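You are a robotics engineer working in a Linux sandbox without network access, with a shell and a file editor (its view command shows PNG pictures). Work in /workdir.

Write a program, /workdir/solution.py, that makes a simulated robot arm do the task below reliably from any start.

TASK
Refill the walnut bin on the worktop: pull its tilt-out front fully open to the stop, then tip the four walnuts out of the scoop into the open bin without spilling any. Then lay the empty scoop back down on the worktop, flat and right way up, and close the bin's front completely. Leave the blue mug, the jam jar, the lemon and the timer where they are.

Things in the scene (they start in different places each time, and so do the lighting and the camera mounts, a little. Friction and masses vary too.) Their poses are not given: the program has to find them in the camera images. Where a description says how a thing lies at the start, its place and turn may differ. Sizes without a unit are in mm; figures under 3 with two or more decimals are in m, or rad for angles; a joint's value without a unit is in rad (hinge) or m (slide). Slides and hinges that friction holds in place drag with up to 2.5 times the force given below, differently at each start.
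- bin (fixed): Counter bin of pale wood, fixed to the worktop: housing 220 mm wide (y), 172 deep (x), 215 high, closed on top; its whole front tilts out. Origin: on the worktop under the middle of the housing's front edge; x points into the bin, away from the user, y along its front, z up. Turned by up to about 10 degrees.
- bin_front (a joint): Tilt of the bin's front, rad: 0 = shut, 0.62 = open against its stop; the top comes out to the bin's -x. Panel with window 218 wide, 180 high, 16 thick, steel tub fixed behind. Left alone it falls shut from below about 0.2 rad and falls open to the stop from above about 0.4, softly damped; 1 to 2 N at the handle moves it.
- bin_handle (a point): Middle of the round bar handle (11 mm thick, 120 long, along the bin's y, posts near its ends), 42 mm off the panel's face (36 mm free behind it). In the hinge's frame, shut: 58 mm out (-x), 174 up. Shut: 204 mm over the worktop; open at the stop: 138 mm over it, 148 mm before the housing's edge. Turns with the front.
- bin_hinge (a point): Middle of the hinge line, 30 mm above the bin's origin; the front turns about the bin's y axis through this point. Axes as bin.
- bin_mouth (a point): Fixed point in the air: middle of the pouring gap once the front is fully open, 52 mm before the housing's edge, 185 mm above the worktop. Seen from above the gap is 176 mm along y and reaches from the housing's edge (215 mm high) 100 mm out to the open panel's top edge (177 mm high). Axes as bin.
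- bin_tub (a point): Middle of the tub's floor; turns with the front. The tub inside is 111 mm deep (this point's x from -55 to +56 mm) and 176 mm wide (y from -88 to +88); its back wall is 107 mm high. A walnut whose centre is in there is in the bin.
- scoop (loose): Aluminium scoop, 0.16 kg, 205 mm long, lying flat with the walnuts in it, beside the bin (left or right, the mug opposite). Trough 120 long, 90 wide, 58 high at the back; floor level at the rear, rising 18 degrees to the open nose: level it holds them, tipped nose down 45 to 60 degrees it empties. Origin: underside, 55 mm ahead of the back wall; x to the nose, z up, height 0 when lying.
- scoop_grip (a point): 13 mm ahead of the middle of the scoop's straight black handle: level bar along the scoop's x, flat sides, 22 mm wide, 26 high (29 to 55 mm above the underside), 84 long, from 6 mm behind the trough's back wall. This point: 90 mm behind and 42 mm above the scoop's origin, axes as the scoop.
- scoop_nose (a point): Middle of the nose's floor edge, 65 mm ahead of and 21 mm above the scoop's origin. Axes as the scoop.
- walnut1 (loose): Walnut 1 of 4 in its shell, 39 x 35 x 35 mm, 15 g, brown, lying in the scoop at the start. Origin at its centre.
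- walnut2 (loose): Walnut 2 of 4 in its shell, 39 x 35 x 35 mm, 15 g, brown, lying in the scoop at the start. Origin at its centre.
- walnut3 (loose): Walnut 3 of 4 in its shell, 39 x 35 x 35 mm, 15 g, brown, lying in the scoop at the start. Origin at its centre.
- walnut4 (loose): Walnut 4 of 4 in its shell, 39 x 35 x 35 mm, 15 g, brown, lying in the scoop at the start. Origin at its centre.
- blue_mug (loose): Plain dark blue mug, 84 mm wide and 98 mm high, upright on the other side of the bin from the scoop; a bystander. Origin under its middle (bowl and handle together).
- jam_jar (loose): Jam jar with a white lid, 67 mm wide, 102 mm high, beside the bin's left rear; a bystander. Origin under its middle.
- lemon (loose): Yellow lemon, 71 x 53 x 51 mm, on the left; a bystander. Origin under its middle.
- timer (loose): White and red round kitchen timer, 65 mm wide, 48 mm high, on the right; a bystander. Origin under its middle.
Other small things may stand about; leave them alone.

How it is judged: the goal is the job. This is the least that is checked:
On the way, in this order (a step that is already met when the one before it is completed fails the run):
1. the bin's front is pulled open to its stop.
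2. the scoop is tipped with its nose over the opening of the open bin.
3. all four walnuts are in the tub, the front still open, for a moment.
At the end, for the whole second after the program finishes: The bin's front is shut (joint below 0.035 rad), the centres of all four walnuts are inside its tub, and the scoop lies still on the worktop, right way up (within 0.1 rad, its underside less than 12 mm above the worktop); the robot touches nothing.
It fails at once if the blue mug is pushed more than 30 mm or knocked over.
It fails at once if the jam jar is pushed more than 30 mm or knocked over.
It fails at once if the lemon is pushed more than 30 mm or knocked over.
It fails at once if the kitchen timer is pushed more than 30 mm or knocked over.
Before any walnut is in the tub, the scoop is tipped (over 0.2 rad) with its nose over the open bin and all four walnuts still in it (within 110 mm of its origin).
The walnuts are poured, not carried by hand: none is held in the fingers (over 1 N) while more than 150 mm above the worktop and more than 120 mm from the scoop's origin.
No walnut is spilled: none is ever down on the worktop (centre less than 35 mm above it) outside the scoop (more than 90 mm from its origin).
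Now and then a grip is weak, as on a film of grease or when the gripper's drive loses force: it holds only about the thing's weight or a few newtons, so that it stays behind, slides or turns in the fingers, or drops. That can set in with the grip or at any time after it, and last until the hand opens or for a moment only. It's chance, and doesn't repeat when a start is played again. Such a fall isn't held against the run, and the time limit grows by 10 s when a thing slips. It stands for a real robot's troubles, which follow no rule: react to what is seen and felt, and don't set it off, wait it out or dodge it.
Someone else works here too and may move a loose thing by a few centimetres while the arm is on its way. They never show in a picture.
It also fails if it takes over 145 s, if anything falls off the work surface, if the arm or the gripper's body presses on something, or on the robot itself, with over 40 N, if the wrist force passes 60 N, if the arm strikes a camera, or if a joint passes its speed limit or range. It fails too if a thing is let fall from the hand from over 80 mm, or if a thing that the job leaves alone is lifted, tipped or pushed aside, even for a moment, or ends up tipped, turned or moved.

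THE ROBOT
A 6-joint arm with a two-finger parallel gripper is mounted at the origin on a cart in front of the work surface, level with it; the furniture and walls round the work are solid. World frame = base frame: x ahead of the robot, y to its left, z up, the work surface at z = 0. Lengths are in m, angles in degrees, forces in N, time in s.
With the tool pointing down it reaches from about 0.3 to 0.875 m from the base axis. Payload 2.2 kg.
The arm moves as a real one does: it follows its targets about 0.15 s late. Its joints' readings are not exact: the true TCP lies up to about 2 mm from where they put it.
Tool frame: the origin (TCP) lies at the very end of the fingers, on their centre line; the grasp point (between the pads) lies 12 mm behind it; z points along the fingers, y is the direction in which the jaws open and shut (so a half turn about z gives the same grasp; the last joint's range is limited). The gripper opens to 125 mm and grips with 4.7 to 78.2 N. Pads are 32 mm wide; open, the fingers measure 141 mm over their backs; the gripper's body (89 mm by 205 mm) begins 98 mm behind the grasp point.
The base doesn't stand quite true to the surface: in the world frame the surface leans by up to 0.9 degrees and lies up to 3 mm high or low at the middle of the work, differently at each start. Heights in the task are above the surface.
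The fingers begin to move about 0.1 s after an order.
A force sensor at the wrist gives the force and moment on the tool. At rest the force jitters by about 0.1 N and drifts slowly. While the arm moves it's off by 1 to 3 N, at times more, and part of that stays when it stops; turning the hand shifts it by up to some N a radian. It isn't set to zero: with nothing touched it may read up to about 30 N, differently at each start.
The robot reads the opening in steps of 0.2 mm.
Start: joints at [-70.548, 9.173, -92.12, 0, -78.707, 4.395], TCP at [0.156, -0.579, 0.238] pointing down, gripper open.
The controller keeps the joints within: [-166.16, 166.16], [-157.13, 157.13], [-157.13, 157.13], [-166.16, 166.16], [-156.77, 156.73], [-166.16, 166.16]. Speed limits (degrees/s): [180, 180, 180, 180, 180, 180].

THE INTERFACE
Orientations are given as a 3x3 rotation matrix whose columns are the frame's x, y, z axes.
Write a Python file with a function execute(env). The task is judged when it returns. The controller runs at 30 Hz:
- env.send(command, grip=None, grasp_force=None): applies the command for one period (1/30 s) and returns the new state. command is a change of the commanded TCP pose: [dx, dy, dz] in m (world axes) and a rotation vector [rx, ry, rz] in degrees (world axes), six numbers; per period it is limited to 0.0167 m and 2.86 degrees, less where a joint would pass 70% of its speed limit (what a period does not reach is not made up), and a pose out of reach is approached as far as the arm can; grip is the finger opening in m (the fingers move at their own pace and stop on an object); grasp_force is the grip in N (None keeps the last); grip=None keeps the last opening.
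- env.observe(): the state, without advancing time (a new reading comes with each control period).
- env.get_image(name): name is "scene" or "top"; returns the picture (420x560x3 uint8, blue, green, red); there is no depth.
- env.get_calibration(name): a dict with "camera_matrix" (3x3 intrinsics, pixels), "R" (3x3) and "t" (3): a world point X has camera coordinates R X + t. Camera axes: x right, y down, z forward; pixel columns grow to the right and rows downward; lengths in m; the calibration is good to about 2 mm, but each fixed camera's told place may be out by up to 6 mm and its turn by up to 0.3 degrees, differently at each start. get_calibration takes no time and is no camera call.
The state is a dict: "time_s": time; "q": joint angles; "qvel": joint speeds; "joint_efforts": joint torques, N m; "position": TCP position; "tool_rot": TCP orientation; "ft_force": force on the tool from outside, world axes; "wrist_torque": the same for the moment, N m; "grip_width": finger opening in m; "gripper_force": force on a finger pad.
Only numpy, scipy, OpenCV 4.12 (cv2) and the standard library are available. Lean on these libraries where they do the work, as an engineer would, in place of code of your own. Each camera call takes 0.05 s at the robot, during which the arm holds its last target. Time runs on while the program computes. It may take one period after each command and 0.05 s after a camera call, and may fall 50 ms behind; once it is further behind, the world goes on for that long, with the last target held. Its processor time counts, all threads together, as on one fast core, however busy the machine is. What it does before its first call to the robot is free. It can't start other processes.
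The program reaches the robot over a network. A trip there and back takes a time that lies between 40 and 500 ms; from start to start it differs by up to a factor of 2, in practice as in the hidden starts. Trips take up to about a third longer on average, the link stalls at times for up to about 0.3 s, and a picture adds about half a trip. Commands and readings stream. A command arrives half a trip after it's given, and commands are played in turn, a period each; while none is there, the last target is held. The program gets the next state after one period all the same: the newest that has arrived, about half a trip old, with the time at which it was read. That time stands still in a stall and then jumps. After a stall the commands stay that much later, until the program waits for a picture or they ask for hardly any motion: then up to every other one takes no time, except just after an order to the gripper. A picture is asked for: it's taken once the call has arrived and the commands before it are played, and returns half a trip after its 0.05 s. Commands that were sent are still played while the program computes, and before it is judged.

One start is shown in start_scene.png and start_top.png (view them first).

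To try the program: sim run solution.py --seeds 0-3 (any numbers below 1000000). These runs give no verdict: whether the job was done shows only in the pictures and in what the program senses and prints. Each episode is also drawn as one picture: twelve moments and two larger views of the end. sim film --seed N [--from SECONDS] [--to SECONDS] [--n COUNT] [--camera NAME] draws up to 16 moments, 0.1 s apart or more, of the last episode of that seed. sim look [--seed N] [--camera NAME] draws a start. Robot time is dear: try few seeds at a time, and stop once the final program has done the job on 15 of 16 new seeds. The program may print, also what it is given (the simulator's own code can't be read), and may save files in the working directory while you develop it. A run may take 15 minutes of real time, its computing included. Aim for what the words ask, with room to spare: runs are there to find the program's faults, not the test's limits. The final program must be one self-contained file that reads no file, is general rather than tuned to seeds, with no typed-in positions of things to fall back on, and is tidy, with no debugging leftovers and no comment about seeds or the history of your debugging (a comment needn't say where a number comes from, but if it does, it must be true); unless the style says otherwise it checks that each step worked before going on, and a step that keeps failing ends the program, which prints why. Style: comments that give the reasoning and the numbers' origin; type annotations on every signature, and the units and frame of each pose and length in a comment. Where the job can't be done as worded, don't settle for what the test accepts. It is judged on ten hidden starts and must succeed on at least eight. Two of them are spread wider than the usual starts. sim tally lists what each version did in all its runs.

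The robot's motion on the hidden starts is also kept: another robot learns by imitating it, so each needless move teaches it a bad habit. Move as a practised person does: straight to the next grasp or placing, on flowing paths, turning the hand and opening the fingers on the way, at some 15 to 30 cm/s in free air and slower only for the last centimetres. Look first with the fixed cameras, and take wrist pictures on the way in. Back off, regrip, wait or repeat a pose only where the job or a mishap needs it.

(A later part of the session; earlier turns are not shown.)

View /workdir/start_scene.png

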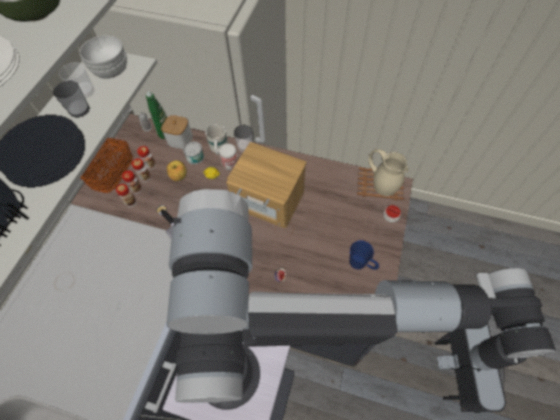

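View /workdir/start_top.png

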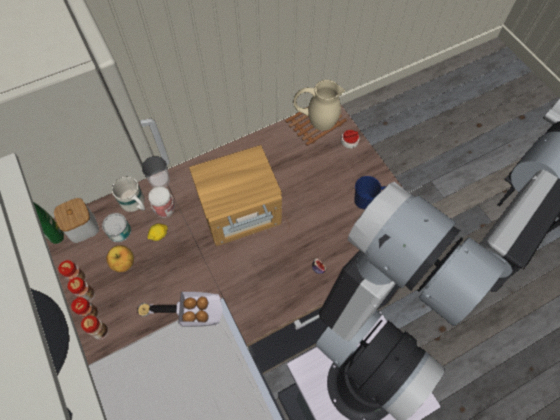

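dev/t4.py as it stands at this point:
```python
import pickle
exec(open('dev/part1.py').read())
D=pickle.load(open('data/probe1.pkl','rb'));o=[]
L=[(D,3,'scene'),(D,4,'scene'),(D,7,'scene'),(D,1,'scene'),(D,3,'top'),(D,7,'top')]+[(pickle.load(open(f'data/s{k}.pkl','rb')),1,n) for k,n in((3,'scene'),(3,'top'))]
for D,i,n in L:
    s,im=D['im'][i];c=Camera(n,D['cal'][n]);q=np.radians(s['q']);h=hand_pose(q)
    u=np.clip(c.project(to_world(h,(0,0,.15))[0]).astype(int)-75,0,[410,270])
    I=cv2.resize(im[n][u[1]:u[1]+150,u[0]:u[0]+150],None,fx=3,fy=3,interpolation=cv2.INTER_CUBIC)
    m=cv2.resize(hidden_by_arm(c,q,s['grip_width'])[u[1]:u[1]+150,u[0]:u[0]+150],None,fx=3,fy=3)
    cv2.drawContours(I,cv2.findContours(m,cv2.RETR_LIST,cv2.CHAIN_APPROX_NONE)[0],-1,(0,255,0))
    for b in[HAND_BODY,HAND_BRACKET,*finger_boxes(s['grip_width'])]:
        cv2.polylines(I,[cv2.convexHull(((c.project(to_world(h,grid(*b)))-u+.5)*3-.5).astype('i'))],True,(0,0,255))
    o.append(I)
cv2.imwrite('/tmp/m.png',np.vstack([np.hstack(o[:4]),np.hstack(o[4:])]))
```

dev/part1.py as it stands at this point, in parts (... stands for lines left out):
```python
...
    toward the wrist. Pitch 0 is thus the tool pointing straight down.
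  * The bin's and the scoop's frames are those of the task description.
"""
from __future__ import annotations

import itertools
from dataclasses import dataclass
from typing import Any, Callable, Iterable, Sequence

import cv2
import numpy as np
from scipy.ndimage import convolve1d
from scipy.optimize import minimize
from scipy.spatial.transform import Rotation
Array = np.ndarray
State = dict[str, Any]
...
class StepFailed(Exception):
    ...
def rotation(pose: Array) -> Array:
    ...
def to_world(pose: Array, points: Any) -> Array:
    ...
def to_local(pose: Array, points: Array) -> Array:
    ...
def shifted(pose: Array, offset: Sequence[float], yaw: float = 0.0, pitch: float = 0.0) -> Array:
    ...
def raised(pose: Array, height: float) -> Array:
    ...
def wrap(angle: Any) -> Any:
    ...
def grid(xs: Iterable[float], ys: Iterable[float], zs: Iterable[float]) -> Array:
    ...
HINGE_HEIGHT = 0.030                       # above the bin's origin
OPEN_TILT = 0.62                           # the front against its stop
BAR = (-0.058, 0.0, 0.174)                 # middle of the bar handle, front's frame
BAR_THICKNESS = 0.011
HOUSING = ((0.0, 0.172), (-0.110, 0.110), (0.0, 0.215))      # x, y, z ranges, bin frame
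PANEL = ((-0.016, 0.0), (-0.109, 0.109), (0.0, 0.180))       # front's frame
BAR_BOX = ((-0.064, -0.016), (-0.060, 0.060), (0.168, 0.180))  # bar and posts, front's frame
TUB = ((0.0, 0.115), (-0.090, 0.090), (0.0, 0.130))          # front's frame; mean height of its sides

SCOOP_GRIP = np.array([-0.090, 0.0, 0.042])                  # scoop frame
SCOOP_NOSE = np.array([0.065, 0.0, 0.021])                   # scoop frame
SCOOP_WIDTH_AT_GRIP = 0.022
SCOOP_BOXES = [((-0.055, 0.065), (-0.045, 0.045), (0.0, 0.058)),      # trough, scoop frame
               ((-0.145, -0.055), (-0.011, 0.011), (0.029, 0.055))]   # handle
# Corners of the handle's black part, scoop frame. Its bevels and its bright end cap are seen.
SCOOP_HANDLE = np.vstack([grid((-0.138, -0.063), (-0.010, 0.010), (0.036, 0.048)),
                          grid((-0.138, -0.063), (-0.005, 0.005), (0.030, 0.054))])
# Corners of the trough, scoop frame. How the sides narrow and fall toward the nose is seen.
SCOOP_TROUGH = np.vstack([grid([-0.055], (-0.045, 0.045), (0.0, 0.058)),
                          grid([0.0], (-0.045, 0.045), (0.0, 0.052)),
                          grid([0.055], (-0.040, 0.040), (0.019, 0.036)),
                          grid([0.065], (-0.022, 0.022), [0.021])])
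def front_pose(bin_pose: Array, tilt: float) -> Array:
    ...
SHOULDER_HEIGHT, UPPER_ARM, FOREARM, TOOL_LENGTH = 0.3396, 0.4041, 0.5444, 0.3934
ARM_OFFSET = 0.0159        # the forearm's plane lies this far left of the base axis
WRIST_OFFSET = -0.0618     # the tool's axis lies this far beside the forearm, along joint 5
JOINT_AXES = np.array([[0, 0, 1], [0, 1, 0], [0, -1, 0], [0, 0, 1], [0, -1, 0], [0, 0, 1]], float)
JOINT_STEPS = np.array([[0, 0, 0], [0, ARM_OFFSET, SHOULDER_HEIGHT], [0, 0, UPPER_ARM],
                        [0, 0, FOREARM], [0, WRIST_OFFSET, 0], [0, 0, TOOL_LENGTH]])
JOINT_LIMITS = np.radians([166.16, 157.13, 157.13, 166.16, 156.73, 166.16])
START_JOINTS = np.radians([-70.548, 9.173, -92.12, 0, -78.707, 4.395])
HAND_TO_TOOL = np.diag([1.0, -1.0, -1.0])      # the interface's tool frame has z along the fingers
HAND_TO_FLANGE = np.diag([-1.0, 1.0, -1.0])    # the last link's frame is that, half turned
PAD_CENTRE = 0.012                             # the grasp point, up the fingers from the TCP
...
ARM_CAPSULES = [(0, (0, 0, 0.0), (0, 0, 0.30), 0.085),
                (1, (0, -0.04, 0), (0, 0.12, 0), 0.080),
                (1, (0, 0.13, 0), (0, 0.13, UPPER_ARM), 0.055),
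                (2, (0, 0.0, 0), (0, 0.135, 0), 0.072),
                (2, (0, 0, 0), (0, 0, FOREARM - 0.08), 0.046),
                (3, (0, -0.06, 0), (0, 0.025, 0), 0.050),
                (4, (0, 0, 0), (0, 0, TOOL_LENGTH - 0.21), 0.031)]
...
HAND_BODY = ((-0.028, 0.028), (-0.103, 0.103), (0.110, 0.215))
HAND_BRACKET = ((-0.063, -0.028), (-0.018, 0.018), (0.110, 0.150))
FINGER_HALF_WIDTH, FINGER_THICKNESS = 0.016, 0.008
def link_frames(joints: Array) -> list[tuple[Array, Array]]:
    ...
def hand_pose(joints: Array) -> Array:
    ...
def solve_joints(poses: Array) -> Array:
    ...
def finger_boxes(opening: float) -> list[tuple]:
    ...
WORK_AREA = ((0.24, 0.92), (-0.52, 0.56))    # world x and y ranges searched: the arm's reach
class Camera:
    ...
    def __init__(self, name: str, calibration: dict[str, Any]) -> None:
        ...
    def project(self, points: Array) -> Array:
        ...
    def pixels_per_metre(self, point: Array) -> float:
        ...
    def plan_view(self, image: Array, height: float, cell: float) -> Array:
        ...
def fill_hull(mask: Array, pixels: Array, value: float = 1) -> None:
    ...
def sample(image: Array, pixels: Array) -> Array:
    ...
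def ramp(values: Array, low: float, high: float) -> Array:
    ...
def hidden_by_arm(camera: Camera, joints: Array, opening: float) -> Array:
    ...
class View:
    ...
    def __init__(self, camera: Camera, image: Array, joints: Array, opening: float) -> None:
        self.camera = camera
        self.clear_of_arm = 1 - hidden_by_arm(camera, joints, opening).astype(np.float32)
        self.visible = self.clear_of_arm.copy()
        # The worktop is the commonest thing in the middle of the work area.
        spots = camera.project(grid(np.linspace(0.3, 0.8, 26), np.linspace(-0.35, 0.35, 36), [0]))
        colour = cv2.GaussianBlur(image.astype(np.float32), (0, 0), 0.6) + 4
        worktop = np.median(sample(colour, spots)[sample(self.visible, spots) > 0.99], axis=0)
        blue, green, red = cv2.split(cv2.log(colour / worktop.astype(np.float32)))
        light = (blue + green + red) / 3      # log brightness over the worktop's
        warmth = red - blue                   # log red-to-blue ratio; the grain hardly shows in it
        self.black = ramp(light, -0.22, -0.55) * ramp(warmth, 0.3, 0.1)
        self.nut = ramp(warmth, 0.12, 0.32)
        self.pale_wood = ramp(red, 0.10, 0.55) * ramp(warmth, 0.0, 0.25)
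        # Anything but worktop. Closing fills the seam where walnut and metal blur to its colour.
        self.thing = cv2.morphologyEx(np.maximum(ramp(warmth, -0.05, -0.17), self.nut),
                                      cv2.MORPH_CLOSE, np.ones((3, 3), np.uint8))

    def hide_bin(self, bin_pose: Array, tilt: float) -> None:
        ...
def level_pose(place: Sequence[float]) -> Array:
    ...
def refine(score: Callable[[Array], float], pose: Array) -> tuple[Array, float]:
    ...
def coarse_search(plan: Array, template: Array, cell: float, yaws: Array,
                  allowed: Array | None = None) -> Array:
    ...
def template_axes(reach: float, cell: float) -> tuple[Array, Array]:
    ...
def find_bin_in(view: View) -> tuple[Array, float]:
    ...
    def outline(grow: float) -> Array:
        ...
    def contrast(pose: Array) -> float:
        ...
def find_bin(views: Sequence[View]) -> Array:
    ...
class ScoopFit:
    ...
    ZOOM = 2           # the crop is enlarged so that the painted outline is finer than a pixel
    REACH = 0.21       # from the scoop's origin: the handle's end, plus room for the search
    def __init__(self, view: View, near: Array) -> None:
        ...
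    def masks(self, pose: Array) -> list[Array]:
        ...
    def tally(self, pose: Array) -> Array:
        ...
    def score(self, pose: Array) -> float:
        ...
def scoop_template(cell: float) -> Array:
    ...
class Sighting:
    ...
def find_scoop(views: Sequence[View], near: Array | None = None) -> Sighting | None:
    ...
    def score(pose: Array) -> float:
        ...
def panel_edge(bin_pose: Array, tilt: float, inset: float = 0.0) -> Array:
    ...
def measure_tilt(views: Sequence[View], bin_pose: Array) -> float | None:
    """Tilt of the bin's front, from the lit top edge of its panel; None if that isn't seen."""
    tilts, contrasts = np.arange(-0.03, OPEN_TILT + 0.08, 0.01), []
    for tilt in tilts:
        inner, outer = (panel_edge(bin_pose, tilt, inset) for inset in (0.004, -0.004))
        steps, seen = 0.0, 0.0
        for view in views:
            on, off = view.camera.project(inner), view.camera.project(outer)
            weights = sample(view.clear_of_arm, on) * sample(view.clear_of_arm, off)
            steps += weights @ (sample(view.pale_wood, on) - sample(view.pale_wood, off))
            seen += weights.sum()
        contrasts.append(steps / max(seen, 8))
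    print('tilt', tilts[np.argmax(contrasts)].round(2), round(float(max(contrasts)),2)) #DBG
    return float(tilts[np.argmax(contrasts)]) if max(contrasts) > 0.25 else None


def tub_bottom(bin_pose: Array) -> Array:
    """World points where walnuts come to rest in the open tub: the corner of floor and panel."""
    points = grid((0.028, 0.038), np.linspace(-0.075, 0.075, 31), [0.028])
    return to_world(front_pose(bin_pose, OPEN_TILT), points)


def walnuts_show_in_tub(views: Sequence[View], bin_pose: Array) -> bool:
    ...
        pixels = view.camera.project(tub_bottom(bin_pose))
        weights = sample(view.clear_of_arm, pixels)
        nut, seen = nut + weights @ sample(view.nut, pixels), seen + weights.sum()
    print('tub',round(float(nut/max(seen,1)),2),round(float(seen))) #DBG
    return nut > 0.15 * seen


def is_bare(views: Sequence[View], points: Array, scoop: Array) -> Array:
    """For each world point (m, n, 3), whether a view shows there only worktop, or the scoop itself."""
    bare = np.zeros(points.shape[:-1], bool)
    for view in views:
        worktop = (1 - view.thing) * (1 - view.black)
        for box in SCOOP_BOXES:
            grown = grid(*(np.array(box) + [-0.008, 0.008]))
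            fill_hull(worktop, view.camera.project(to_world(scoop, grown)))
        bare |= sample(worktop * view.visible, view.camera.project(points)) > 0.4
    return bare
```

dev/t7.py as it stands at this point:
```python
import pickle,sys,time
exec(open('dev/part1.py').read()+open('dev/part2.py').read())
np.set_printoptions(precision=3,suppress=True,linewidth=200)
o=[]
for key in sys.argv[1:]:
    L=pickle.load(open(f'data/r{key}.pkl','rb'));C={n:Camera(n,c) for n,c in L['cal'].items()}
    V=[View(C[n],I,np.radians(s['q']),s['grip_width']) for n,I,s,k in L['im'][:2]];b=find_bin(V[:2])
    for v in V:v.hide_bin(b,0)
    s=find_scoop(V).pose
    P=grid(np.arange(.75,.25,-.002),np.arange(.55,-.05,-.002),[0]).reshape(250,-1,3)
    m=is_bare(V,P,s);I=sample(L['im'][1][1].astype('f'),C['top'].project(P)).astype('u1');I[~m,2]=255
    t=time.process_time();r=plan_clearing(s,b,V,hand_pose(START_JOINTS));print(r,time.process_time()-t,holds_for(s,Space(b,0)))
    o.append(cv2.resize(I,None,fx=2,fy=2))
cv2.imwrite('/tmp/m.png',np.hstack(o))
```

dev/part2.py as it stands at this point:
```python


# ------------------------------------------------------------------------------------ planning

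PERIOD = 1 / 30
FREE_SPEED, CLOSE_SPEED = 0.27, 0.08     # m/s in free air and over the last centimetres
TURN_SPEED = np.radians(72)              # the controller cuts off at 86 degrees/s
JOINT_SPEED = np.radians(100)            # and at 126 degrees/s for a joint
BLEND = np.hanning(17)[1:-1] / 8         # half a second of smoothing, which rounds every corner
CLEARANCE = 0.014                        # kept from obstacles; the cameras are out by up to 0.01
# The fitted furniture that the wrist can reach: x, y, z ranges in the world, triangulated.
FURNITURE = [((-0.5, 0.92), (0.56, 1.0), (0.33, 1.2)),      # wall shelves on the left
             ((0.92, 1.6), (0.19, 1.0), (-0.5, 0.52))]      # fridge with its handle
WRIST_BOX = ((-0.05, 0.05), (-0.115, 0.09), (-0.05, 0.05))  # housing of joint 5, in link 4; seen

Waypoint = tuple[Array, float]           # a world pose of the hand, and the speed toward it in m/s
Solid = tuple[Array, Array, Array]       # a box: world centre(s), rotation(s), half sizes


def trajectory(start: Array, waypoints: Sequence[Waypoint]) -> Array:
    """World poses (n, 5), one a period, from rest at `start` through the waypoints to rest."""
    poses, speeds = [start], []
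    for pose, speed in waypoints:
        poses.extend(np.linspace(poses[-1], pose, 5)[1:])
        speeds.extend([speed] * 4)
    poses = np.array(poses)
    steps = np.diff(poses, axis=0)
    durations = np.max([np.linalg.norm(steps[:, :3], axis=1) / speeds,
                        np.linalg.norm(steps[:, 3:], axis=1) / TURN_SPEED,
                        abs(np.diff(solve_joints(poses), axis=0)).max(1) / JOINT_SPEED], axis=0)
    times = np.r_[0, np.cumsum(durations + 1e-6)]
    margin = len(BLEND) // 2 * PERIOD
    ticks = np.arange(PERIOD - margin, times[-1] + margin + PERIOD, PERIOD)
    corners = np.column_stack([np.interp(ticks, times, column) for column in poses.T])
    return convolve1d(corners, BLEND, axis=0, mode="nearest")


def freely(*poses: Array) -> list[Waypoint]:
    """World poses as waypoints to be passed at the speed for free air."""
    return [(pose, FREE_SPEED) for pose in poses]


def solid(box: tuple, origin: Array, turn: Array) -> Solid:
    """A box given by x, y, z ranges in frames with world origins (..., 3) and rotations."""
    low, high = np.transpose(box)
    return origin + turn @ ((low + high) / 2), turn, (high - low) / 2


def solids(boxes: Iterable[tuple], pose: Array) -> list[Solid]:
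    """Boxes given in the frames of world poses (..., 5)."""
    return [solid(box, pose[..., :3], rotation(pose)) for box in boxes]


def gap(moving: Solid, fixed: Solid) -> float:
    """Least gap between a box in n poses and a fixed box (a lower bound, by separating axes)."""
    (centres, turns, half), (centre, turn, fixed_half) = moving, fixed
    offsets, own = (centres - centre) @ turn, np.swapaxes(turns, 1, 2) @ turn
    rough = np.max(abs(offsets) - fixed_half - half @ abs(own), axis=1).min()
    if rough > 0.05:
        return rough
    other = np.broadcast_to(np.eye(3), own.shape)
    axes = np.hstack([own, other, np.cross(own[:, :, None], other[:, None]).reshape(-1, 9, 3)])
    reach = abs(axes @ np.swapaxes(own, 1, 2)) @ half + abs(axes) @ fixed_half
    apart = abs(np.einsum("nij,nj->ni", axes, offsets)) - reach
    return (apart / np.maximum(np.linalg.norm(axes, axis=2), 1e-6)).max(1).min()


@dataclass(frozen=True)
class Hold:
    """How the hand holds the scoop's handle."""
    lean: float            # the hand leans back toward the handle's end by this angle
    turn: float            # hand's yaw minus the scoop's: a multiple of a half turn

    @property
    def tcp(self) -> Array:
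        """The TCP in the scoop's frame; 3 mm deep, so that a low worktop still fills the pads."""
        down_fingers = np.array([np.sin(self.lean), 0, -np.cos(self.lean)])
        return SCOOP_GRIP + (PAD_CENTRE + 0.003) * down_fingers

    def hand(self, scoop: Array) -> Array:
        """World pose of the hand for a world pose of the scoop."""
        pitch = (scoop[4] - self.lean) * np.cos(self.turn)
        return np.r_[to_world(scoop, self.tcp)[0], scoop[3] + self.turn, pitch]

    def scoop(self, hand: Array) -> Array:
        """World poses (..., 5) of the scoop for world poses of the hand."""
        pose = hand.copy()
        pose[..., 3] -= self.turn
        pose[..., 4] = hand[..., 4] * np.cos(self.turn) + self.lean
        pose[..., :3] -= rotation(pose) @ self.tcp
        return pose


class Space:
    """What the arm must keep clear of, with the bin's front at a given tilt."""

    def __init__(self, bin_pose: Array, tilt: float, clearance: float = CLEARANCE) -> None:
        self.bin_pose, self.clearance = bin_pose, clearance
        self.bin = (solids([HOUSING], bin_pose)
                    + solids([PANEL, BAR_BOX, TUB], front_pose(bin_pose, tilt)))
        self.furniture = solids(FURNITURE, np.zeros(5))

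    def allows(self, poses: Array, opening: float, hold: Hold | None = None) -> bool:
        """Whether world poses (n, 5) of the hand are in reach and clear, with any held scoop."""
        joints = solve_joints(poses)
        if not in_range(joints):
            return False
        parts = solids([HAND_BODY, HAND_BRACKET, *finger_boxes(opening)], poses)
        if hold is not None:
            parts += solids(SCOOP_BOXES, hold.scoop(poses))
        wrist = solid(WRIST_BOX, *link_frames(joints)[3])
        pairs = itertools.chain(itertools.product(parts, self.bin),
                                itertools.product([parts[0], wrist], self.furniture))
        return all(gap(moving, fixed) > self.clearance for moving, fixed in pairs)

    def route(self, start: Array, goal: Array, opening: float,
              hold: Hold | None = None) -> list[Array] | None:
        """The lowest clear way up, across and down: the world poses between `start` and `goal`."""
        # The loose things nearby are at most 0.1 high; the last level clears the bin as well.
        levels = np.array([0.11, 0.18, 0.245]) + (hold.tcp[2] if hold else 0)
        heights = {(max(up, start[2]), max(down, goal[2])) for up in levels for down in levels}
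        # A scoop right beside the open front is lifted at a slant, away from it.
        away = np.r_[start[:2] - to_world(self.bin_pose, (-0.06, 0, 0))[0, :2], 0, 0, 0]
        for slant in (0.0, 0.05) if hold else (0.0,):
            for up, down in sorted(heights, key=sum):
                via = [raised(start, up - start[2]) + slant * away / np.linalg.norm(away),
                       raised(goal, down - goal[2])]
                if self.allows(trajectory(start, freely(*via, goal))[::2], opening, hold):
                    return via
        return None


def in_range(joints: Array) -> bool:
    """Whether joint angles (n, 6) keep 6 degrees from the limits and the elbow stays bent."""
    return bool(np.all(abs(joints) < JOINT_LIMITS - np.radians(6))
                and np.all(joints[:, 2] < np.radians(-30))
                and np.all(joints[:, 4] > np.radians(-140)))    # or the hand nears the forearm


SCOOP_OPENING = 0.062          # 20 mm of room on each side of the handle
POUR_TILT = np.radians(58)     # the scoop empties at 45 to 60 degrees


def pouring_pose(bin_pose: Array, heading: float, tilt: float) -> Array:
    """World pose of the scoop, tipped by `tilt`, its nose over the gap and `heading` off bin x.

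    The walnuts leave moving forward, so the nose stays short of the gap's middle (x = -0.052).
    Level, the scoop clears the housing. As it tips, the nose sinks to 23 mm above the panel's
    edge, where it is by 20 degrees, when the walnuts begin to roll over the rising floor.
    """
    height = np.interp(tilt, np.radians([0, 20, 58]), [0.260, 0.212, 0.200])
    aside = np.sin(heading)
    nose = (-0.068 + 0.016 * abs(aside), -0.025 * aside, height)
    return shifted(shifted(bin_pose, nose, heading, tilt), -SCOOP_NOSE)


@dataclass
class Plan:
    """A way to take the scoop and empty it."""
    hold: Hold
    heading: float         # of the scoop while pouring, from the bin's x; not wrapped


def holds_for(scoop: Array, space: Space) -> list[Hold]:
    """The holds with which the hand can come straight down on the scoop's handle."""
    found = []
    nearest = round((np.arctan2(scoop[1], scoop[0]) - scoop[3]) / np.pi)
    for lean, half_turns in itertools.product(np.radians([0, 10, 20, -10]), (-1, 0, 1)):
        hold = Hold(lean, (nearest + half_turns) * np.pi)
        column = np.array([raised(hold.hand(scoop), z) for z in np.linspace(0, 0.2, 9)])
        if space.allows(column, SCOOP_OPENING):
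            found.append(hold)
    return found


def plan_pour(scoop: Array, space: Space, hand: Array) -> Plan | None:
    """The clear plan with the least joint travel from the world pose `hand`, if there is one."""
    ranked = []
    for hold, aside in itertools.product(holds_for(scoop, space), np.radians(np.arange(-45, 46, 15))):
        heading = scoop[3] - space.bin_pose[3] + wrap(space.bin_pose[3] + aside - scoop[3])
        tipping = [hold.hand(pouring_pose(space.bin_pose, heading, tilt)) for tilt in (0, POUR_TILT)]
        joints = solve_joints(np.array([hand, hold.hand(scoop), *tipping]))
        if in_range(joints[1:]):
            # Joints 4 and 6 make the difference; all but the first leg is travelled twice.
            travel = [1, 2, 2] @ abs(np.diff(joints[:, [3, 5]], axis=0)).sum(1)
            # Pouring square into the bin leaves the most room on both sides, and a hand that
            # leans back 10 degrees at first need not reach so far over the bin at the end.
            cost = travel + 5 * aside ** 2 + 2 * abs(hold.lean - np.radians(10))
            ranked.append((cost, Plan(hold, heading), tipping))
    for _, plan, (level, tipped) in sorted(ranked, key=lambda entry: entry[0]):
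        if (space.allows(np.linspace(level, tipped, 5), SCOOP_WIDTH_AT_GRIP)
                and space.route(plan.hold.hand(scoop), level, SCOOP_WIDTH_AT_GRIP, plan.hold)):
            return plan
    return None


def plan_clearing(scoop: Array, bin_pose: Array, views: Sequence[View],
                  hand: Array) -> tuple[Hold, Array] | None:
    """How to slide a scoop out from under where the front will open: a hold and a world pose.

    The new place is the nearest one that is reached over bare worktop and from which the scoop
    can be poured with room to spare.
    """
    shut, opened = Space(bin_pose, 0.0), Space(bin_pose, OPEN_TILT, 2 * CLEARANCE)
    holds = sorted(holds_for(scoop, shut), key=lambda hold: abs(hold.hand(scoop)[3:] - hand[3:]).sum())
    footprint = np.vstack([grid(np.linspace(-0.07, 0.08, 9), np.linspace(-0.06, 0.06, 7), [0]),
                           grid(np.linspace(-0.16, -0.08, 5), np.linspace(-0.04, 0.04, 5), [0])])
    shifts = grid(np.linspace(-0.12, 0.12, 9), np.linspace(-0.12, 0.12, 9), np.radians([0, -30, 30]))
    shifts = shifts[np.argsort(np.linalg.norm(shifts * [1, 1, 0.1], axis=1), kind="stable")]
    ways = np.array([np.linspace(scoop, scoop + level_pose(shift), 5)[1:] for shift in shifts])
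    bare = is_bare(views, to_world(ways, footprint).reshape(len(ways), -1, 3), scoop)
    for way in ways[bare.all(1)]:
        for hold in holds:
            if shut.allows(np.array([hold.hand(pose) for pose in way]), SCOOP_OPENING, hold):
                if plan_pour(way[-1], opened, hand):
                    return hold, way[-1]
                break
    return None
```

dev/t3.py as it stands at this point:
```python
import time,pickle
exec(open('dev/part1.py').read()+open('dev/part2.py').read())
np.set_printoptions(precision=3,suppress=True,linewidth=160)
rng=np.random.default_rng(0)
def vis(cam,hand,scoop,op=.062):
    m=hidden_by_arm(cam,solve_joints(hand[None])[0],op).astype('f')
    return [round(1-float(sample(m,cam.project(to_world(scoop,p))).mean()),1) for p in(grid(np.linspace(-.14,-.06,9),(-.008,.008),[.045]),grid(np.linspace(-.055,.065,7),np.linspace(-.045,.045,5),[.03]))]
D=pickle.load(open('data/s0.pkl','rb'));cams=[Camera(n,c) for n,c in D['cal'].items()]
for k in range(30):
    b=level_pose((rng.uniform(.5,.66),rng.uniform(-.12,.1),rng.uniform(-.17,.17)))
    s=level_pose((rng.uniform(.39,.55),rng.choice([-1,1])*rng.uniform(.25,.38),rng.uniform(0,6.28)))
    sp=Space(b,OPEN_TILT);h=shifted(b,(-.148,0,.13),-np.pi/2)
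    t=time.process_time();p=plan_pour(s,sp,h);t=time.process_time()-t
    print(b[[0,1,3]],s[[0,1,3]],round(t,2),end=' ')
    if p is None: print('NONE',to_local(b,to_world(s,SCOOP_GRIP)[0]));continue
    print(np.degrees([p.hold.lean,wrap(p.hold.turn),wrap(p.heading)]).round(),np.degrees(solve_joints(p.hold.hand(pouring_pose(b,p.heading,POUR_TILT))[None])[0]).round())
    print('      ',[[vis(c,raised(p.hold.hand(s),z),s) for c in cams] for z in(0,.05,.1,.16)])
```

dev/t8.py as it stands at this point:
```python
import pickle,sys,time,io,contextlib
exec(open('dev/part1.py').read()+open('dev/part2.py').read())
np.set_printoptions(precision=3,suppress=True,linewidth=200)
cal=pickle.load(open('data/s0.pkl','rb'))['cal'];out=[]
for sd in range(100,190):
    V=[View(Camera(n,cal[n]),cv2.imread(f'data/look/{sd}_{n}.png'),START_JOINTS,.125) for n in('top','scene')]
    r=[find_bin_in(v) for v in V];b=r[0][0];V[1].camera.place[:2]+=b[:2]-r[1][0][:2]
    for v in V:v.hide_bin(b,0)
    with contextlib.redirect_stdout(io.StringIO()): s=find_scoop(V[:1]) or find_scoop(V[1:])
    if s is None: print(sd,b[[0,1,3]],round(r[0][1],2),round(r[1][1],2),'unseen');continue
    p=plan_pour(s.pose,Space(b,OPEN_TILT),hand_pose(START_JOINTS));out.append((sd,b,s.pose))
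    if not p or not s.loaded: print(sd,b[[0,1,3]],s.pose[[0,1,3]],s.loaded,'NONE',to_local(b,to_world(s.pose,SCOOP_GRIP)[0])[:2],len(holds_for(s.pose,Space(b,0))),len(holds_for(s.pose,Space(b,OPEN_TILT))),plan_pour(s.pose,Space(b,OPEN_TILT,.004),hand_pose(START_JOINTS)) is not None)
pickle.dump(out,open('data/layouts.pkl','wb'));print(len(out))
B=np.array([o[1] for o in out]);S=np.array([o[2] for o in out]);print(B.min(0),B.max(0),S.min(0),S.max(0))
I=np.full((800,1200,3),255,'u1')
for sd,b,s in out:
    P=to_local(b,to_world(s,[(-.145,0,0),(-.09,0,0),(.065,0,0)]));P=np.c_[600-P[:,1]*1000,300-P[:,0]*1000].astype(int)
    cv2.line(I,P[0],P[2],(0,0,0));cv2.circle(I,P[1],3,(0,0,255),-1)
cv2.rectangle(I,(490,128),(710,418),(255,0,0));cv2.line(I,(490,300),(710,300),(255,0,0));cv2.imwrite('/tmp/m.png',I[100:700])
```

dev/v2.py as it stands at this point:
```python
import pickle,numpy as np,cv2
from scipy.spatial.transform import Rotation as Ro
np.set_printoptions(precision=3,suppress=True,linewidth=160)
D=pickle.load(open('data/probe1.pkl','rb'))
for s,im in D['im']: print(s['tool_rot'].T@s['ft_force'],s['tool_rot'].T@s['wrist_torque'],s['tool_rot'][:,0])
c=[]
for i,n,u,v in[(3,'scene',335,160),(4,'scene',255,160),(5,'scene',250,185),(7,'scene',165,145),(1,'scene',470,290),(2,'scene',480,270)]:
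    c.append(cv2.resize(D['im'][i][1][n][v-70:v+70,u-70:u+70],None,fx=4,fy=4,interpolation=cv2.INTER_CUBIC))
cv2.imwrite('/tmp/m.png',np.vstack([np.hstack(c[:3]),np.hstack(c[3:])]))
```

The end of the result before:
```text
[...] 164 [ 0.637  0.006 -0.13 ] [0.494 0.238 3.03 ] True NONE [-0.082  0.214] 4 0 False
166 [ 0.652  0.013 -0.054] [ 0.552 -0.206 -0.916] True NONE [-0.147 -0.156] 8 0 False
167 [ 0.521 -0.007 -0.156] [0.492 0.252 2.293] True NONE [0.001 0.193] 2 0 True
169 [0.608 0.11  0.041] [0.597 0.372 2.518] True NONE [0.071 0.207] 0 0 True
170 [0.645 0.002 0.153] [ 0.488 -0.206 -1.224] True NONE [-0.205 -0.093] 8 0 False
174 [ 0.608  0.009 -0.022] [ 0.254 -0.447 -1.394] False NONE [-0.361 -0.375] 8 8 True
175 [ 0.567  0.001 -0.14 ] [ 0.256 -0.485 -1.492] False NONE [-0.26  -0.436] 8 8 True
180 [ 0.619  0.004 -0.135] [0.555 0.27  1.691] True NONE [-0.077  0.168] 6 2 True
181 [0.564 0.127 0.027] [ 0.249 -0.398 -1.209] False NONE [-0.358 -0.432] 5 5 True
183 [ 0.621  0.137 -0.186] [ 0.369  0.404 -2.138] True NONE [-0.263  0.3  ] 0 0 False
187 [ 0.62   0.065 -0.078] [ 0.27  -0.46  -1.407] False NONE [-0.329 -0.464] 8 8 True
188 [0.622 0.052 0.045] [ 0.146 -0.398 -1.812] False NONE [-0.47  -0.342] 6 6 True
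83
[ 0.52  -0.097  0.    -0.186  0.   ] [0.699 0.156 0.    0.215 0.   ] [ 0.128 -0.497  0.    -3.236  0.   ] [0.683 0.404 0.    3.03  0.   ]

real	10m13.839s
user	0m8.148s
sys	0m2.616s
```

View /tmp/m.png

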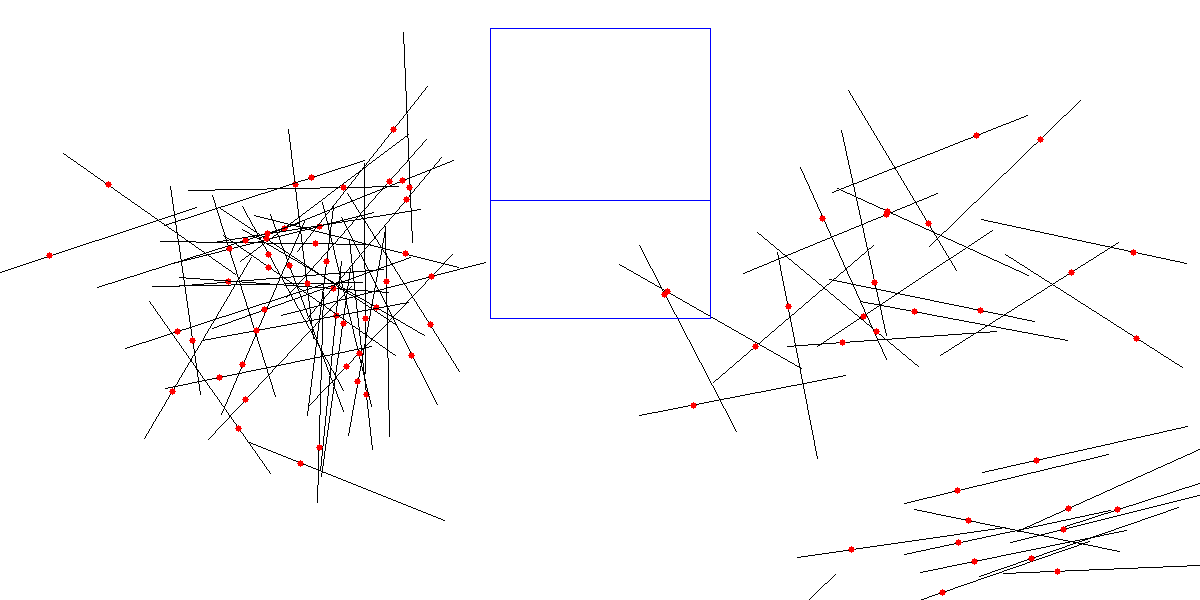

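```bash
cd /workdir; python3 - <<'E'
s=open('dev/part1.py').read()
s=s.replace("grid((0.028, 0.038), np.linspace(-0.075, 0.075, 31), [0.028])","grid((0.015, 0.021), np.linspace(-0.075, 0.075, 31), [0.028])")
s=s[:s.index("def is_bare(")]+'''def free_distance(views: Sequence[View], scoop: Array) -> Callable[[Array], Array]:
    """A function from world points (m, n, 3) to their level distance from any other thing.

    A spot counts as free if some view shows only worktop there, or the scoop at its world pose.
    """
    cell, free = 0.004, False
    for view in views:
        worktop = (1 - view.thing) * (1 - view.black)
        for box in SCOOP_BOXES:
            grown = grid(*(np.array(box) + [-0.008, 0.008]))
            fill_hull(worktop, view.camera.project(to_world(scoop, grown)))
        free = free | (view.camera.plan_view(worktop * view.visible, 0.0, cell) > 0.4)
    distances = cv2.distanceTransform(np.uint8(free), cv2.DIST_L2, 5) * cell
    return lambda points: sample(distances, (points[..., :2] - np.array(WORK_AREA)[:, 0]) / cell)
'''
s=s.replace("SCOOP_WIDTH_AT_GRIP = 0.022\n","")
s=s.replace("max(contrasts) > 0.25","max(contrasts) > 0.3")
open('dev/part1.py','w').write(s)

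s=open('dev/part2.py').read()
a=s.index("@dataclass(frozen=True)\nclass Hold");b=s.index("    def hand(self, scoop")
s=s[:a]+'''@dataclass(frozen=True)
class Hold:
    """How the hand holds the scoop: by its handle or, only to move it aside, across its trough."""
    lean: float                 # the hand leans back toward the handle's end by this angle
    turn: float                 # hand's yaw minus the scoop's: a multiple of a half turn
    by_trough: bool = False

    @property
    def width(self) -> float:
        """Width of what is between the pads."""
        return 0.090 if self.by_trough else 0.022

    @property
    def opening(self) -> float:
        """Opening on the way in and out: 20 mm of room on each side, or all the gripper has."""
        return min(self.width + 0.040, 0.125)

    @property
    def tcp(self) -> Array:
        """The TCP in the scoop's frame; 3 mm deep, so that a low worktop still fills the pads."""
        # Fingers that lean forward grip further back, to stay off the trough's back wall.
        pads = (-0.020, 0, 0.038) if self.by_trough else SCOOP_GRIP + [0.03 * min(self.lean, 0), 0, 0]
        return pads + (PAD_CENTRE + 0.003) * np.array([np.sin(self.lean), 0, -np.cos(self.lean)])

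'''+s[b:]
a=s.index("    def route(");b=s.index("def in_range")
s=s[:a]+'''    def route(self, start: Array, goal: Array, opening: float,
              hold: Hold | None = None) -> list[Array] | None:
        """The lowest clear way up, across and down: the world poses between `start` and `goal`."""
        # The loose things nearby are at most 0.1 high; the last level clears the bin as well.
        levels = np.array([0.11, 0.18, 0.245]) + (hold.tcp[2] if hold else 0)
        if hold is None and np.linalg.norm(goal[:2] - start[:2]) < 0.06:
            levels = np.r_[0.075, levels]          # a small correction need only clear the scoop
        heights = {(max(up, start[2]), max(down, goal[2])) for up in levels for down in levels}
        # A scoop right beside the open front is lifted at a slant, away from it.
        away = np.r_[start[:2] - to_world(self.bin_pose, (-0.06, 0, 0))[0, :2], 0, 0, 0]
        for slant in (0.0, 0.05) if hold else (0.0,):
            for up, down in sorted(heights, key=sum):
                via = [raised(start, up - start[2]) + slant * away / np.linalg.norm(away),
                       raised(goal, down - goal[2])]
                path = trajectory(start, freely(*via, goal))[::2]
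                if hold is None:                   # an empty hand can always rise the way it came
                    leaving = np.linalg.norm((path - start)[:, [0, 1, 3, 4]], axis=1) > 0.001
                    path = np.vstack([path[leaving], goal])
                if self.allows(path, opening, hold):
                    return via
        return None


'''+s[b:]
s=s.replace("SCOOP_OPENING = 0.062          # 20 mm of room on each side of the handle\n","")
a=s.index("def holds_for(");b=s.index("def plan_pour")
s=s[:a]+'''def holds_for(scoop: Array, space: Space, leans: Iterable[float], headroom: float,
              by_trough: bool = False) -> Iterator[Hold]:
    """Holds with which the hand can come straight down on the scoop at a world pose.

    `leans` are in degrees. The hand's body must stay `headroom` above the worktop.
    """
    nearest = round((np.arctan2(scoop[1], scoop[0]) - scoop[3]) / np.pi)
    corners = np.vstack([grid(*HAND_BODY), grid(*HAND_BRACKET)])
    for lean, half_turns in itertools.product(leans, (0, -1, 1)):
        hold = Hold(np.radians(lean), (nearest + half_turns) * np.pi, by_trough)
        column = np.array([raised(hold.hand(scoop), z) for z in np.linspace(0, 0.2, 9)])
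        if to_world(column[0], corners)[:, 2].min() > headroom and space.allows(column, hold.opening):
            yield hold


'''+s[b:]
s=s.replace('''    for hold, aside in itertools.product(holds_for(scoop, space), np.radians(np.arange(-45, 46, 15))):
''','''    holds = holds_for(scoop, space, range(-20, 31, 10), headroom=0.108)    # over the jam jar
    for hold, aside in itertools.product(holds, np.radians(np.arange(-60, 61, 15))):
''')
s=s.replace("SCOOP_WIDTH_AT_GRIP","plan.hold.width")
s=s[:s.index("def plan_clearing")]+'''def plan_clearing(scoop: Array, bin_pose: Array, views: Sequence[View],
                  hand: Array) -> tuple[Hold, Array] | None:
    """How to move aside a scoop that can't be taken once the front is open: a hold and a world pose.

    The new place is the nearest from which the scoop can be poured with room to spare, and on
    the way to it no part comes within 15 mm of another thing, unless it was as near before.
    """
    shut, opened = Space(bin_pose, 0.0, 0.010), Space(bin_pose, OPEN_TILT, CLEARANCE + 0.010)
    # The handle if possible, and the least lean; steep leans pass only over the lower things.
    holds = [hold for leans, by_trough in (((0, 15, -15, 30, -30), False), ((0, -15, -30), True),
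                                           ((45, -45), False), ((-45,), True))
             for hold in holds_for(scoop, shut, leans, 0.085, by_trough)]
    distance = free_distance(views, scoop)
    steps = np.arange(-0.15, 0.151, 0.025)
    shifts = grid(steps, steps, np.radians([0, -20, 20, -40, 40, -60, 60]))
    shifts = shifts[np.argsort(np.linalg.norm(shifts * [1, 1, 0.1], axis=1), kind="stable")]
    ways = scoop + np.linspace(0, 1, 6)[:, None] * np.array([level_pose(s) for s in shifts])[:, None]
    outline = np.vstack([grid(np.linspace(-0.055, 0.06, 7), np.linspace(-0.045, 0.045, 5), [0]),
                         grid(np.linspace(-0.145, -0.06, 5), [0], [0])])
    room = distance(to_world(ways, outline).reshape(len(ways), -1, 3)).reshape(len(ways), 6, -1)
    for way in ways[np.all(room >= np.minimum(room[:, :1] - 0.001, 0.015), axis=(1, 2))]:
        if next(holds_for(way[-1], opened, (0, 10), 0.108), None) is None:
            continue
        for hold in holds:
            hands = np.array([hold.hand(pose) for pose in way])
            tips = to_world(hands[[0, -1]], grid((-0.016, 0.016), np.array([-1, 1]) * (hold.opening / 2 + 0.008), [0]))
            if distance(tips).min() > 0.002 * hold.by_trough - 1e-9 and shut.allows(hands, hold.opening, hold):
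                if plan_pour(way[-1], opened, hand):
                    return hold, way[-1]
                break
    return None
'''
open('dev/part2.py','w').write(s)
s=open('dev/part1.py').read().replace("Iterable, Sequence","Iterable, Iterator, Sequence");open('dev/part1.py','w').write(s)
E
cat > dev/t9.py <<'E'
import pickle,sys,time,io,contextlib
exec(open('dev/part1.py').read()+open('dev/part2.py').read())
np.set_printoptions(precision=3,suppress=True,linewidth=200)
cal=pickle.load(open('data/s0.pkl','rb'))['cal'];H=hand_pose(START_JOINTS)
def case(sd,V,b,s):
    t=time.process_time();p=plan_pour(s,Space(b,OPEN_TILT),H);t=time.process_time()-t
    if p:
        if abs(p.hold.lean)>.2 or abs(wrap(p.heading))>.8 or t>.2:print('   ',sd,np.degrees([p.hold.lean,wrap(p.heading)]).round(),round(t,2))
        return
    t1=time.process_time();r=plan_clearing(s,b,V,H)
    print(sd,b[[0,1,3]],s[[0,1,3]],to_local(b,to_world(s,SCOOP_GRIP)[0])[:2],round(t,2),round(time.process_time()-t1,2),r and (round(np.degrees(r[0].lean)),r[0].by_trough,(r[1]-s)[[0,1,3]]))
for sd,b,s in pickle.load(open('data/layouts.pkl','rb')):
    if s[0]<.34:continue
    V=[View(Camera(n,cal[n]),cv2.imread(f'data/look/{sd}_{n}.png'),START_JOINTS,.125) for n in('top','scene')]
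    V[1].camera.place[:2]+=b[:2]-find_bin_in(V[1])[0][:2]
    for v in V:v.hide_bin(b,0)
    case(sd,V,b,s)
for key in(245832,259783):
    L=pickle.load(open(f'data/r{key}.pkl','rb'));C={n:Camera(n,c) for n,c in L['cal'].items()}
    V=[View(C[n],I,np.radians(s['q']),s['grip_width']) for n,I,s,k in L['im'][:2]];b=find_bin(V[:2])
    for v in V:v.hide_bin(b,0)
    case(key,V,b,find_scoop(V).pose)
E
OMP_NUM_THREADS=1 OPENBLAS_NUM_THREADS=1 python3 dev/t9.py
```

```text
103 [ 0.63  -0.079  0.103] [ 0.468 -0.203 -2.556] [-0.095 -0.065] 0.01 0.26 None
120 [ 0.657 -0.045  0.108] [ 0.537 -0.204 -1.978] [-0.092 -0.067] 0.01 0.58 None
132 [0.608 0.144 0.139] [0.683 0.35  0.18 ] [0.013 0.19 ] 0.01 0.05 None
135 [ 0.67  -0.012  0.147] [ 0.508 -0.243 -2.805] [-0.106 -0.188] 0.01 0.11 (0, False, array([ 0.025, -0.025, -0.349]))
    145 [-20. -45.] 0.03
149 [0.636 0.109 0.036] [0.553 0.335 0.51 ] [-0.156  0.188] 0.01 0.18 (0, False, array([ 0.05 ,  0.025, -0.349]))
154 [ 0.58   0.1   -0.096] [0.553 0.322 0.468] [-0.125  0.17 ] 0.01 0.19 (0, False, array([0.   , 0.075, 0.   ]))
164 [ 0.637  0.006 -0.13 ] [0.494 0.238 3.03 ] [-0.082  0.214] 0.01 0.1 (0, False, array([0.   , 0.025, 0.   ]))
166 [ 0.652  0.013 -0.054] [ 0.552 -0.206 -0.916] [-0.147 -0.156] 0.01 0.24 (0, False, array([ 0.05, -0.05,  0.  ]))
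167 [ 0.521 -0.007 -0.156] [0.492 0.252 2.293] [0.001 0.193] 0.01 0.09 (0, False, array([0.025, 0.025, 0.   ]))
169 [0.608 0.11  0.041] [0.597 0.372 2.518] [0.071 0.207] 0.01 0.09 (0, True, array([-0.025,  0.025,  0.   ]))
170 [0.645 0.002 0.153] [ 0.488 -0.206 -1.224] [-0.205 -0.093] 0.01 1.0 (0, False, array([ 0.1  , -0.075,  0.   ]))
180 [ 0.619  0.004 -0.135] [0.555 0.27  1.691] [-0.077  0.168] 0.28 0.08 (0, False, array([0.   , 0.025, 0.   ]))
    183 [-20. -30.] 0.02
scoop ['scene', 'top'] [0.511 0.243 1.055] [0.74 0.93] [1. 1.] 0.251
245832 [0.574 0.06  0.026] [0.511 0.243 1.055] [-0.104  0.108] 0.01 0.65 None
scoop ['scene', 'top'] [0.543 0.319 0.431] [0.76 0.96] [1. 1.] 0.269
259783 [ 0.583  0.056 -0.091] [0.543 0.319 0.432] [-0.142  0.213] 0.01 0.08 (0, False, array([0.025, 0.025, 0.   ]))
```

```bash
cd /workdir; cat > dev/t10.py <<'E'
src=open('dev/t9.py').read()
exec(src[:src.index('def case')]);o=[]
def case(sd,V,b,s):
    if sd not in(103,120,132,170,245832):return
    shut=Space(b,0,.01);opened=Space(b,OPEN_TILT,.024)
    print(sd,[(round(np.degrees(h.lean)),h.by_trough,round(h.turn/np.pi)) for t in(0,1) for h in holds_for(s,shut,(0,15,-15,30,-30,45,-45),.085,t)])
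    P=grid(np.linspace(.85,.25,200),np.linspace(.55,-.5,350),[0]).reshape(200,-1,3)
    I=np.clip(free_distance(V,s)(P)*4000,0,255).astype('u1')
    J=sample(cv2.imread(f'data/look/{sd}_scene.png' if s[1]<0 else f'data/look/{sd}_top.png').astype('f'),V[int(s[1]<0)].camera.project(P)).astype('u1') if sd<1000 else np.dstack([I]*3)
    o.append(np.vstack([J,np.dstack([I]*3)]))
exec(src[src.index('for sd,b,s in'):]);cv2.imwrite('/tmp/m.png',np.hstack(o))
E
python3 dev/t10.py
```

View /tmp/m.png

```text
103 [(-15, 0, 1), (-30, 0, 1), (0, 1, 1), (0, 1, 0), (15, 1, 1), (-15, 1, 1), (-15, 1, 0), (-30, 1, 1), (-30, 1, 0), (-45, 1, 0)]
120 [(0, 1, 1), (0, 1, 0), (-15, 1, 1), (-15, 1, 0), (-30, 1, 1), (-30, 1, 0), (-45, 1, 0)]
132 [(45, 0, 1)]
170 [(0, 0, 0), (0, 0, 1), (15, 0, 0), (15, 0, 1), (-15, 0, 0), (-15, 0, 1), (30, 0, 0), (30, 0, 1), (-30, 0, 0), (-30, 0, 1), (45, 0, 1), (-45, 0, 0), (0, 1, 0), (0, 1, 1), (15, 1, 0), (15, 1, 1), (-15, 1, 0), (-15, 1, 1), (30, 1, 0), (30, 1, 1), (-30, 1, 0), (-30, 1, 1), (45, 1, 1), (-45, 1, 0)]
scoop ['scene', 'top'] [0.511 0.243 1.055] [0.74 0.93] [1. 1.] 0.251
245832 []
scoop ['scene', 'top'] [0.543 0.319 0.431] [0.76 0.96] [1. 1.] 0.269
```

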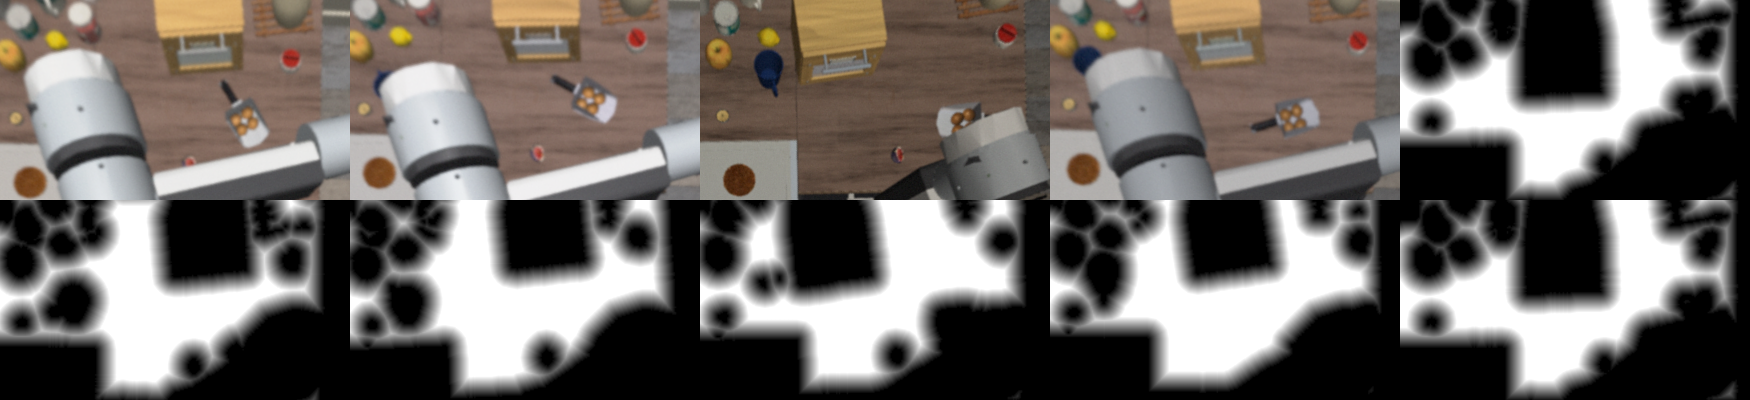

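```bash
cd /workdir; python3 - <<'E'
s=open('dev/part1.py').read()
s=s.replace('''        self.black = ramp(light, -0.22, -0.55) * ramp(warmth, 0.3, 0.1)
        self.nut = ramp(warmth, 0.12, 0.32)
''','''        # The far limits of warmth keep out the dark blue mug and the lemon.
        self.black = ramp(light, -0.22, -0.55) * ramp(warmth, 0.3, 0.1) * ramp(warmth, -1.0, -0.7)
        self.nut = ramp(warmth, 0.12, 0.32) * ramp(warmth, 1.4, 1.1)
''').replace("np.maximum(ramp(warmth, -0.05, -0.17), self.nut)","np.maximum(ramp(warmth, -0.05, -0.17), ramp(warmth, 0.12, 0.32))")
open('dev/part1.py','w').write(s)
s=open('dev/part2.py').read()
s=s.replace("(-0.020, 0, 0.038) if","(0.008, 0, 0.036) if").replace("min(self.width + 0.040, 0.125)","0.120 if self.by_trough else 0.062").replace("Opening on the way in and out: 20 mm of room on each side, or all the gripper has.","Opening on the way in and out: 15 mm beside the trough, 20 mm beside the handle.")
s=s[:s.index("def plan_clearing")]+'''def hold_for_clearing(scoop: Array, bin_pose: Array, views: Sequence[View]) -> Hold | None:
    """A hold for moving the scoop at a world pose aside while the front is shut, if there is one."""
    shut, distance = Space(bin_pose, 0.0, 0.010), free_distance(views, scoop)
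    # The handle if possible, and the least lean, since a steep hand passes only over low things.
    for leans, by_trough in (((0, 15, -15, 30, -30), False), ((0, -15, -30), True), ((45, -45), False)):
        for hold in holds_for(scoop, shut, leans, 0.085, by_trough):
            beside = to_world(hold.hand(scoop), grid((-0.016, 0.016), (-0.068, 0.068), [0]))
            if not by_trough or distance(beside).min() > 0:
                return hold
    return None


def place_for_clearing(scoop: Array, hold: Hold, bin_pose: Array,
                       views: Sequence[View]) -> Array | None:
    """The nearest world pose to slide the scoop to from which it can be poured with room to spare.

    On the way no part of it comes within 15 mm of another thing, unless it was as near before.
    """
    shut, opened = Space(bin_pose, 0.0, 0.004), Space(bin_pose, OPEN_TILT, CLEARANCE + 0.015)
    steps = np.arange(-0.15, 0.151, 0.025)
    shifts = grid(steps, steps, np.radians(np.arange(-60, 61, 20)))
    shifts = shifts[np.argsort(np.linalg.norm(shifts * [1, 1, 0.1], axis=1))]
    ways = np.linspace(scoop, scoop + np.array([level_pose(shift) for shift in shifts]), 6, axis=1)
    outline = np.vstack([grid(np.linspace(-0.055, 0.06, 7), np.linspace(-0.045, 0.045, 5), [0]),
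                         grid(np.linspace(-0.145, -0.06, 5), [0], [0])])
    points = to_world(ways, outline)
    room = free_distance(views, scoop)(points.reshape(len(ways), -1, 3)).reshape(points.shape[:-1])
    for way in ways[np.all(room >= np.minimum(room[:, :1] - 0.001, 0.015), axis=(1, 2))]:
        hands = np.array([hold.hand(pose) for pose in way])
        if (any(holds_for(way[-1], opened, [0], 0.0)) and shut.allows(hands, hold.opening, hold)
                and plan_pour(way[-1], opened, hands[-1])):
            return way[-1]
    return None
'''
open('dev/part2.py','w').write(s)
s=open('dev/t9.py').read()
s=s.replace("r=plan_clearing(s,b,V,H)","h=hold_for_clearing(s,b,V);pl=h and place_for_clearing(s,h,b,V);r=h and (h,s if pl is None else pl)")
open('dev/t9.py','w').write(s)
E
OMP_NUM_THREADS=1 OPENBLAS_NUM_THREADS=1 python3 dev/t9.py; sed -i 's/with contextlib.redirect_stdout(io.StringIO()): s=/print(sd,end=" "); s=/; s/^    p=plan_pour.*/    continue/; /^pickle.dump/,$d' dev/t8.py; python3 dev/t8.py | grep -v unseen > /tmp/o.txt; python3 - <<'E'
import re
R=[]
for l in open('/tmp/o.txt'):
    m=re.findall(r'-?\d+\.\d*',l.split("']")[1]);R.append([float(x) for x in m]+[l[:18]])
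for r in sorted(R,key=lambda r:r[3]):
    if r[7]>.02 and r[4]>.3 and -.3<r[3]<.55:print(r)
E
```

```text
103 [ 0.63  -0.079  0.103] [ 0.468 -0.203 -2.556] [-0.095 -0.065] 0.01 0.17 (-15, False, array([0., 0., 0.]))
120 [ 0.657 -0.045  0.108] [ 0.537 -0.204 -1.978] [-0.092 -0.067] 0.01 0.36 (0, True, array([0., 0., 0.]))
132 [0.608 0.144 0.139] [0.683 0.35  0.18 ] [0.013 0.19 ] 0.01 0.05 (45, False, array([0., 0., 0.]))
135 [ 0.67  -0.012  0.147] [ 0.508 -0.243 -2.805] [-0.106 -0.188] 0.02 0.1 (0, False, array([ 0.025, -0.025, -0.349]))
    145 [-20. -45.] 0.03
149 [0.636 0.109 0.036] [0.553 0.335 0.51 ] [-0.156  0.188] 0.01 0.18 (0, False, array([0.025, 0.075, 0.   ]))
154 [ 0.58   0.1   -0.096] [0.553 0.322 0.468] [-0.125  0.17 ] 0.01 0.13 (0, False, array([0.   , 0.075, 0.   ]))
164 [ 0.637  0.006 -0.13 ] [0.494 0.238 3.03 ] [-0.082  0.214] 0.01 0.09 (0, False, array([0.025, 0.025, 0.   ]))
166 [ 0.652  0.013 -0.054] [ 0.552 -0.206 -0.916] [-0.147 -0.156] 0.01 0.27 (0, False, array([ 0.025, -0.075, -0.349]))
167 [ 0.521 -0.007 -0.156] [0.492 0.252 2.293] [0.001 0.193] 0.01 0.16 (0, False, array([0.025, 0.05 , 0.   ]))
169 [0.608 0.11  0.041] [0.597 0.372 2.518] [0.071 0.207] 0.02 0.38 (0, True, array([-0.075, -0.025,  0.698]))
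170 [0.645 0.002 0.153] [ 0.488 -0.206 -1.224] [-0.205 -0.093] 0.02 1.16 (0, False, array([ 0.1  , -0.1  , -0.349]))
180 [ 0.619  0.004 -0.135] [0.555 0.27  1.691] [-0.077  0.168] 0.53 0.22 (0, False, array([0.   , 0.025, 0.   ]))
    183 [-20. -30.] 0.03
scoop ['scene', 'top'] [0.511 0.243 1.055] [0.74 0.93] [1. 1.] 0.251
245832 [0.574 0.06  0.026] [0.511 0.243 1.055] [-0.104  0.108] 0.02 0.62 (-15, True, array([ 0.05 ,  0.1  , -0.698]))
scoop ['scene', 'top'] [0.543 0.319 0.431] [0.76 0.96] [1. 1.] 0.269
259783 [ 0.583  0.056 -0.091] [0.543 0.319 0.432] [-0.142  0.213] 0.02 0.1 (0, False, array([ 0.025,  0.   , -0.349]))
[0.541, -0.339, 1.218, 0.3, 0.98, 1.0, 0.82, 0.281, "126 scoop ['top'] "]
[0.426, 0.293, -0.129, 0.47, 0.99, 1.0, 1.0, 0.266, "113 scoop ['top'] "]
[0.538, -0.21, 1.865, 0.49, 0.95, 1.0, 1.0, 0.269, "109 scoop ['top'] "]
[0.559, -0.275, 2.344, 0.49, 0.96, 1.0, 1.0, 0.295, "152 scoop ['top'] "]
[0.461, 0.327, 0.617, 0.51, 0.94, 1.0, 1.0, 0.213, "146 scoop ['top'] "]
[0.597, 0.372, 2.518, 0.52, 0.91, 1.0, 1.0, 0.281, "169 scoop ['top'] "]
[0.512, -0.193, 1.877, 0.54, 0.98, 1.0, 0.98, 0.264, "140 scoop ['top'] "]
[0.552, -0.226, 0.8, 0.54, 0.95, 0.23, 1.0, 0.231, "188 scoop ['top'] "]
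```

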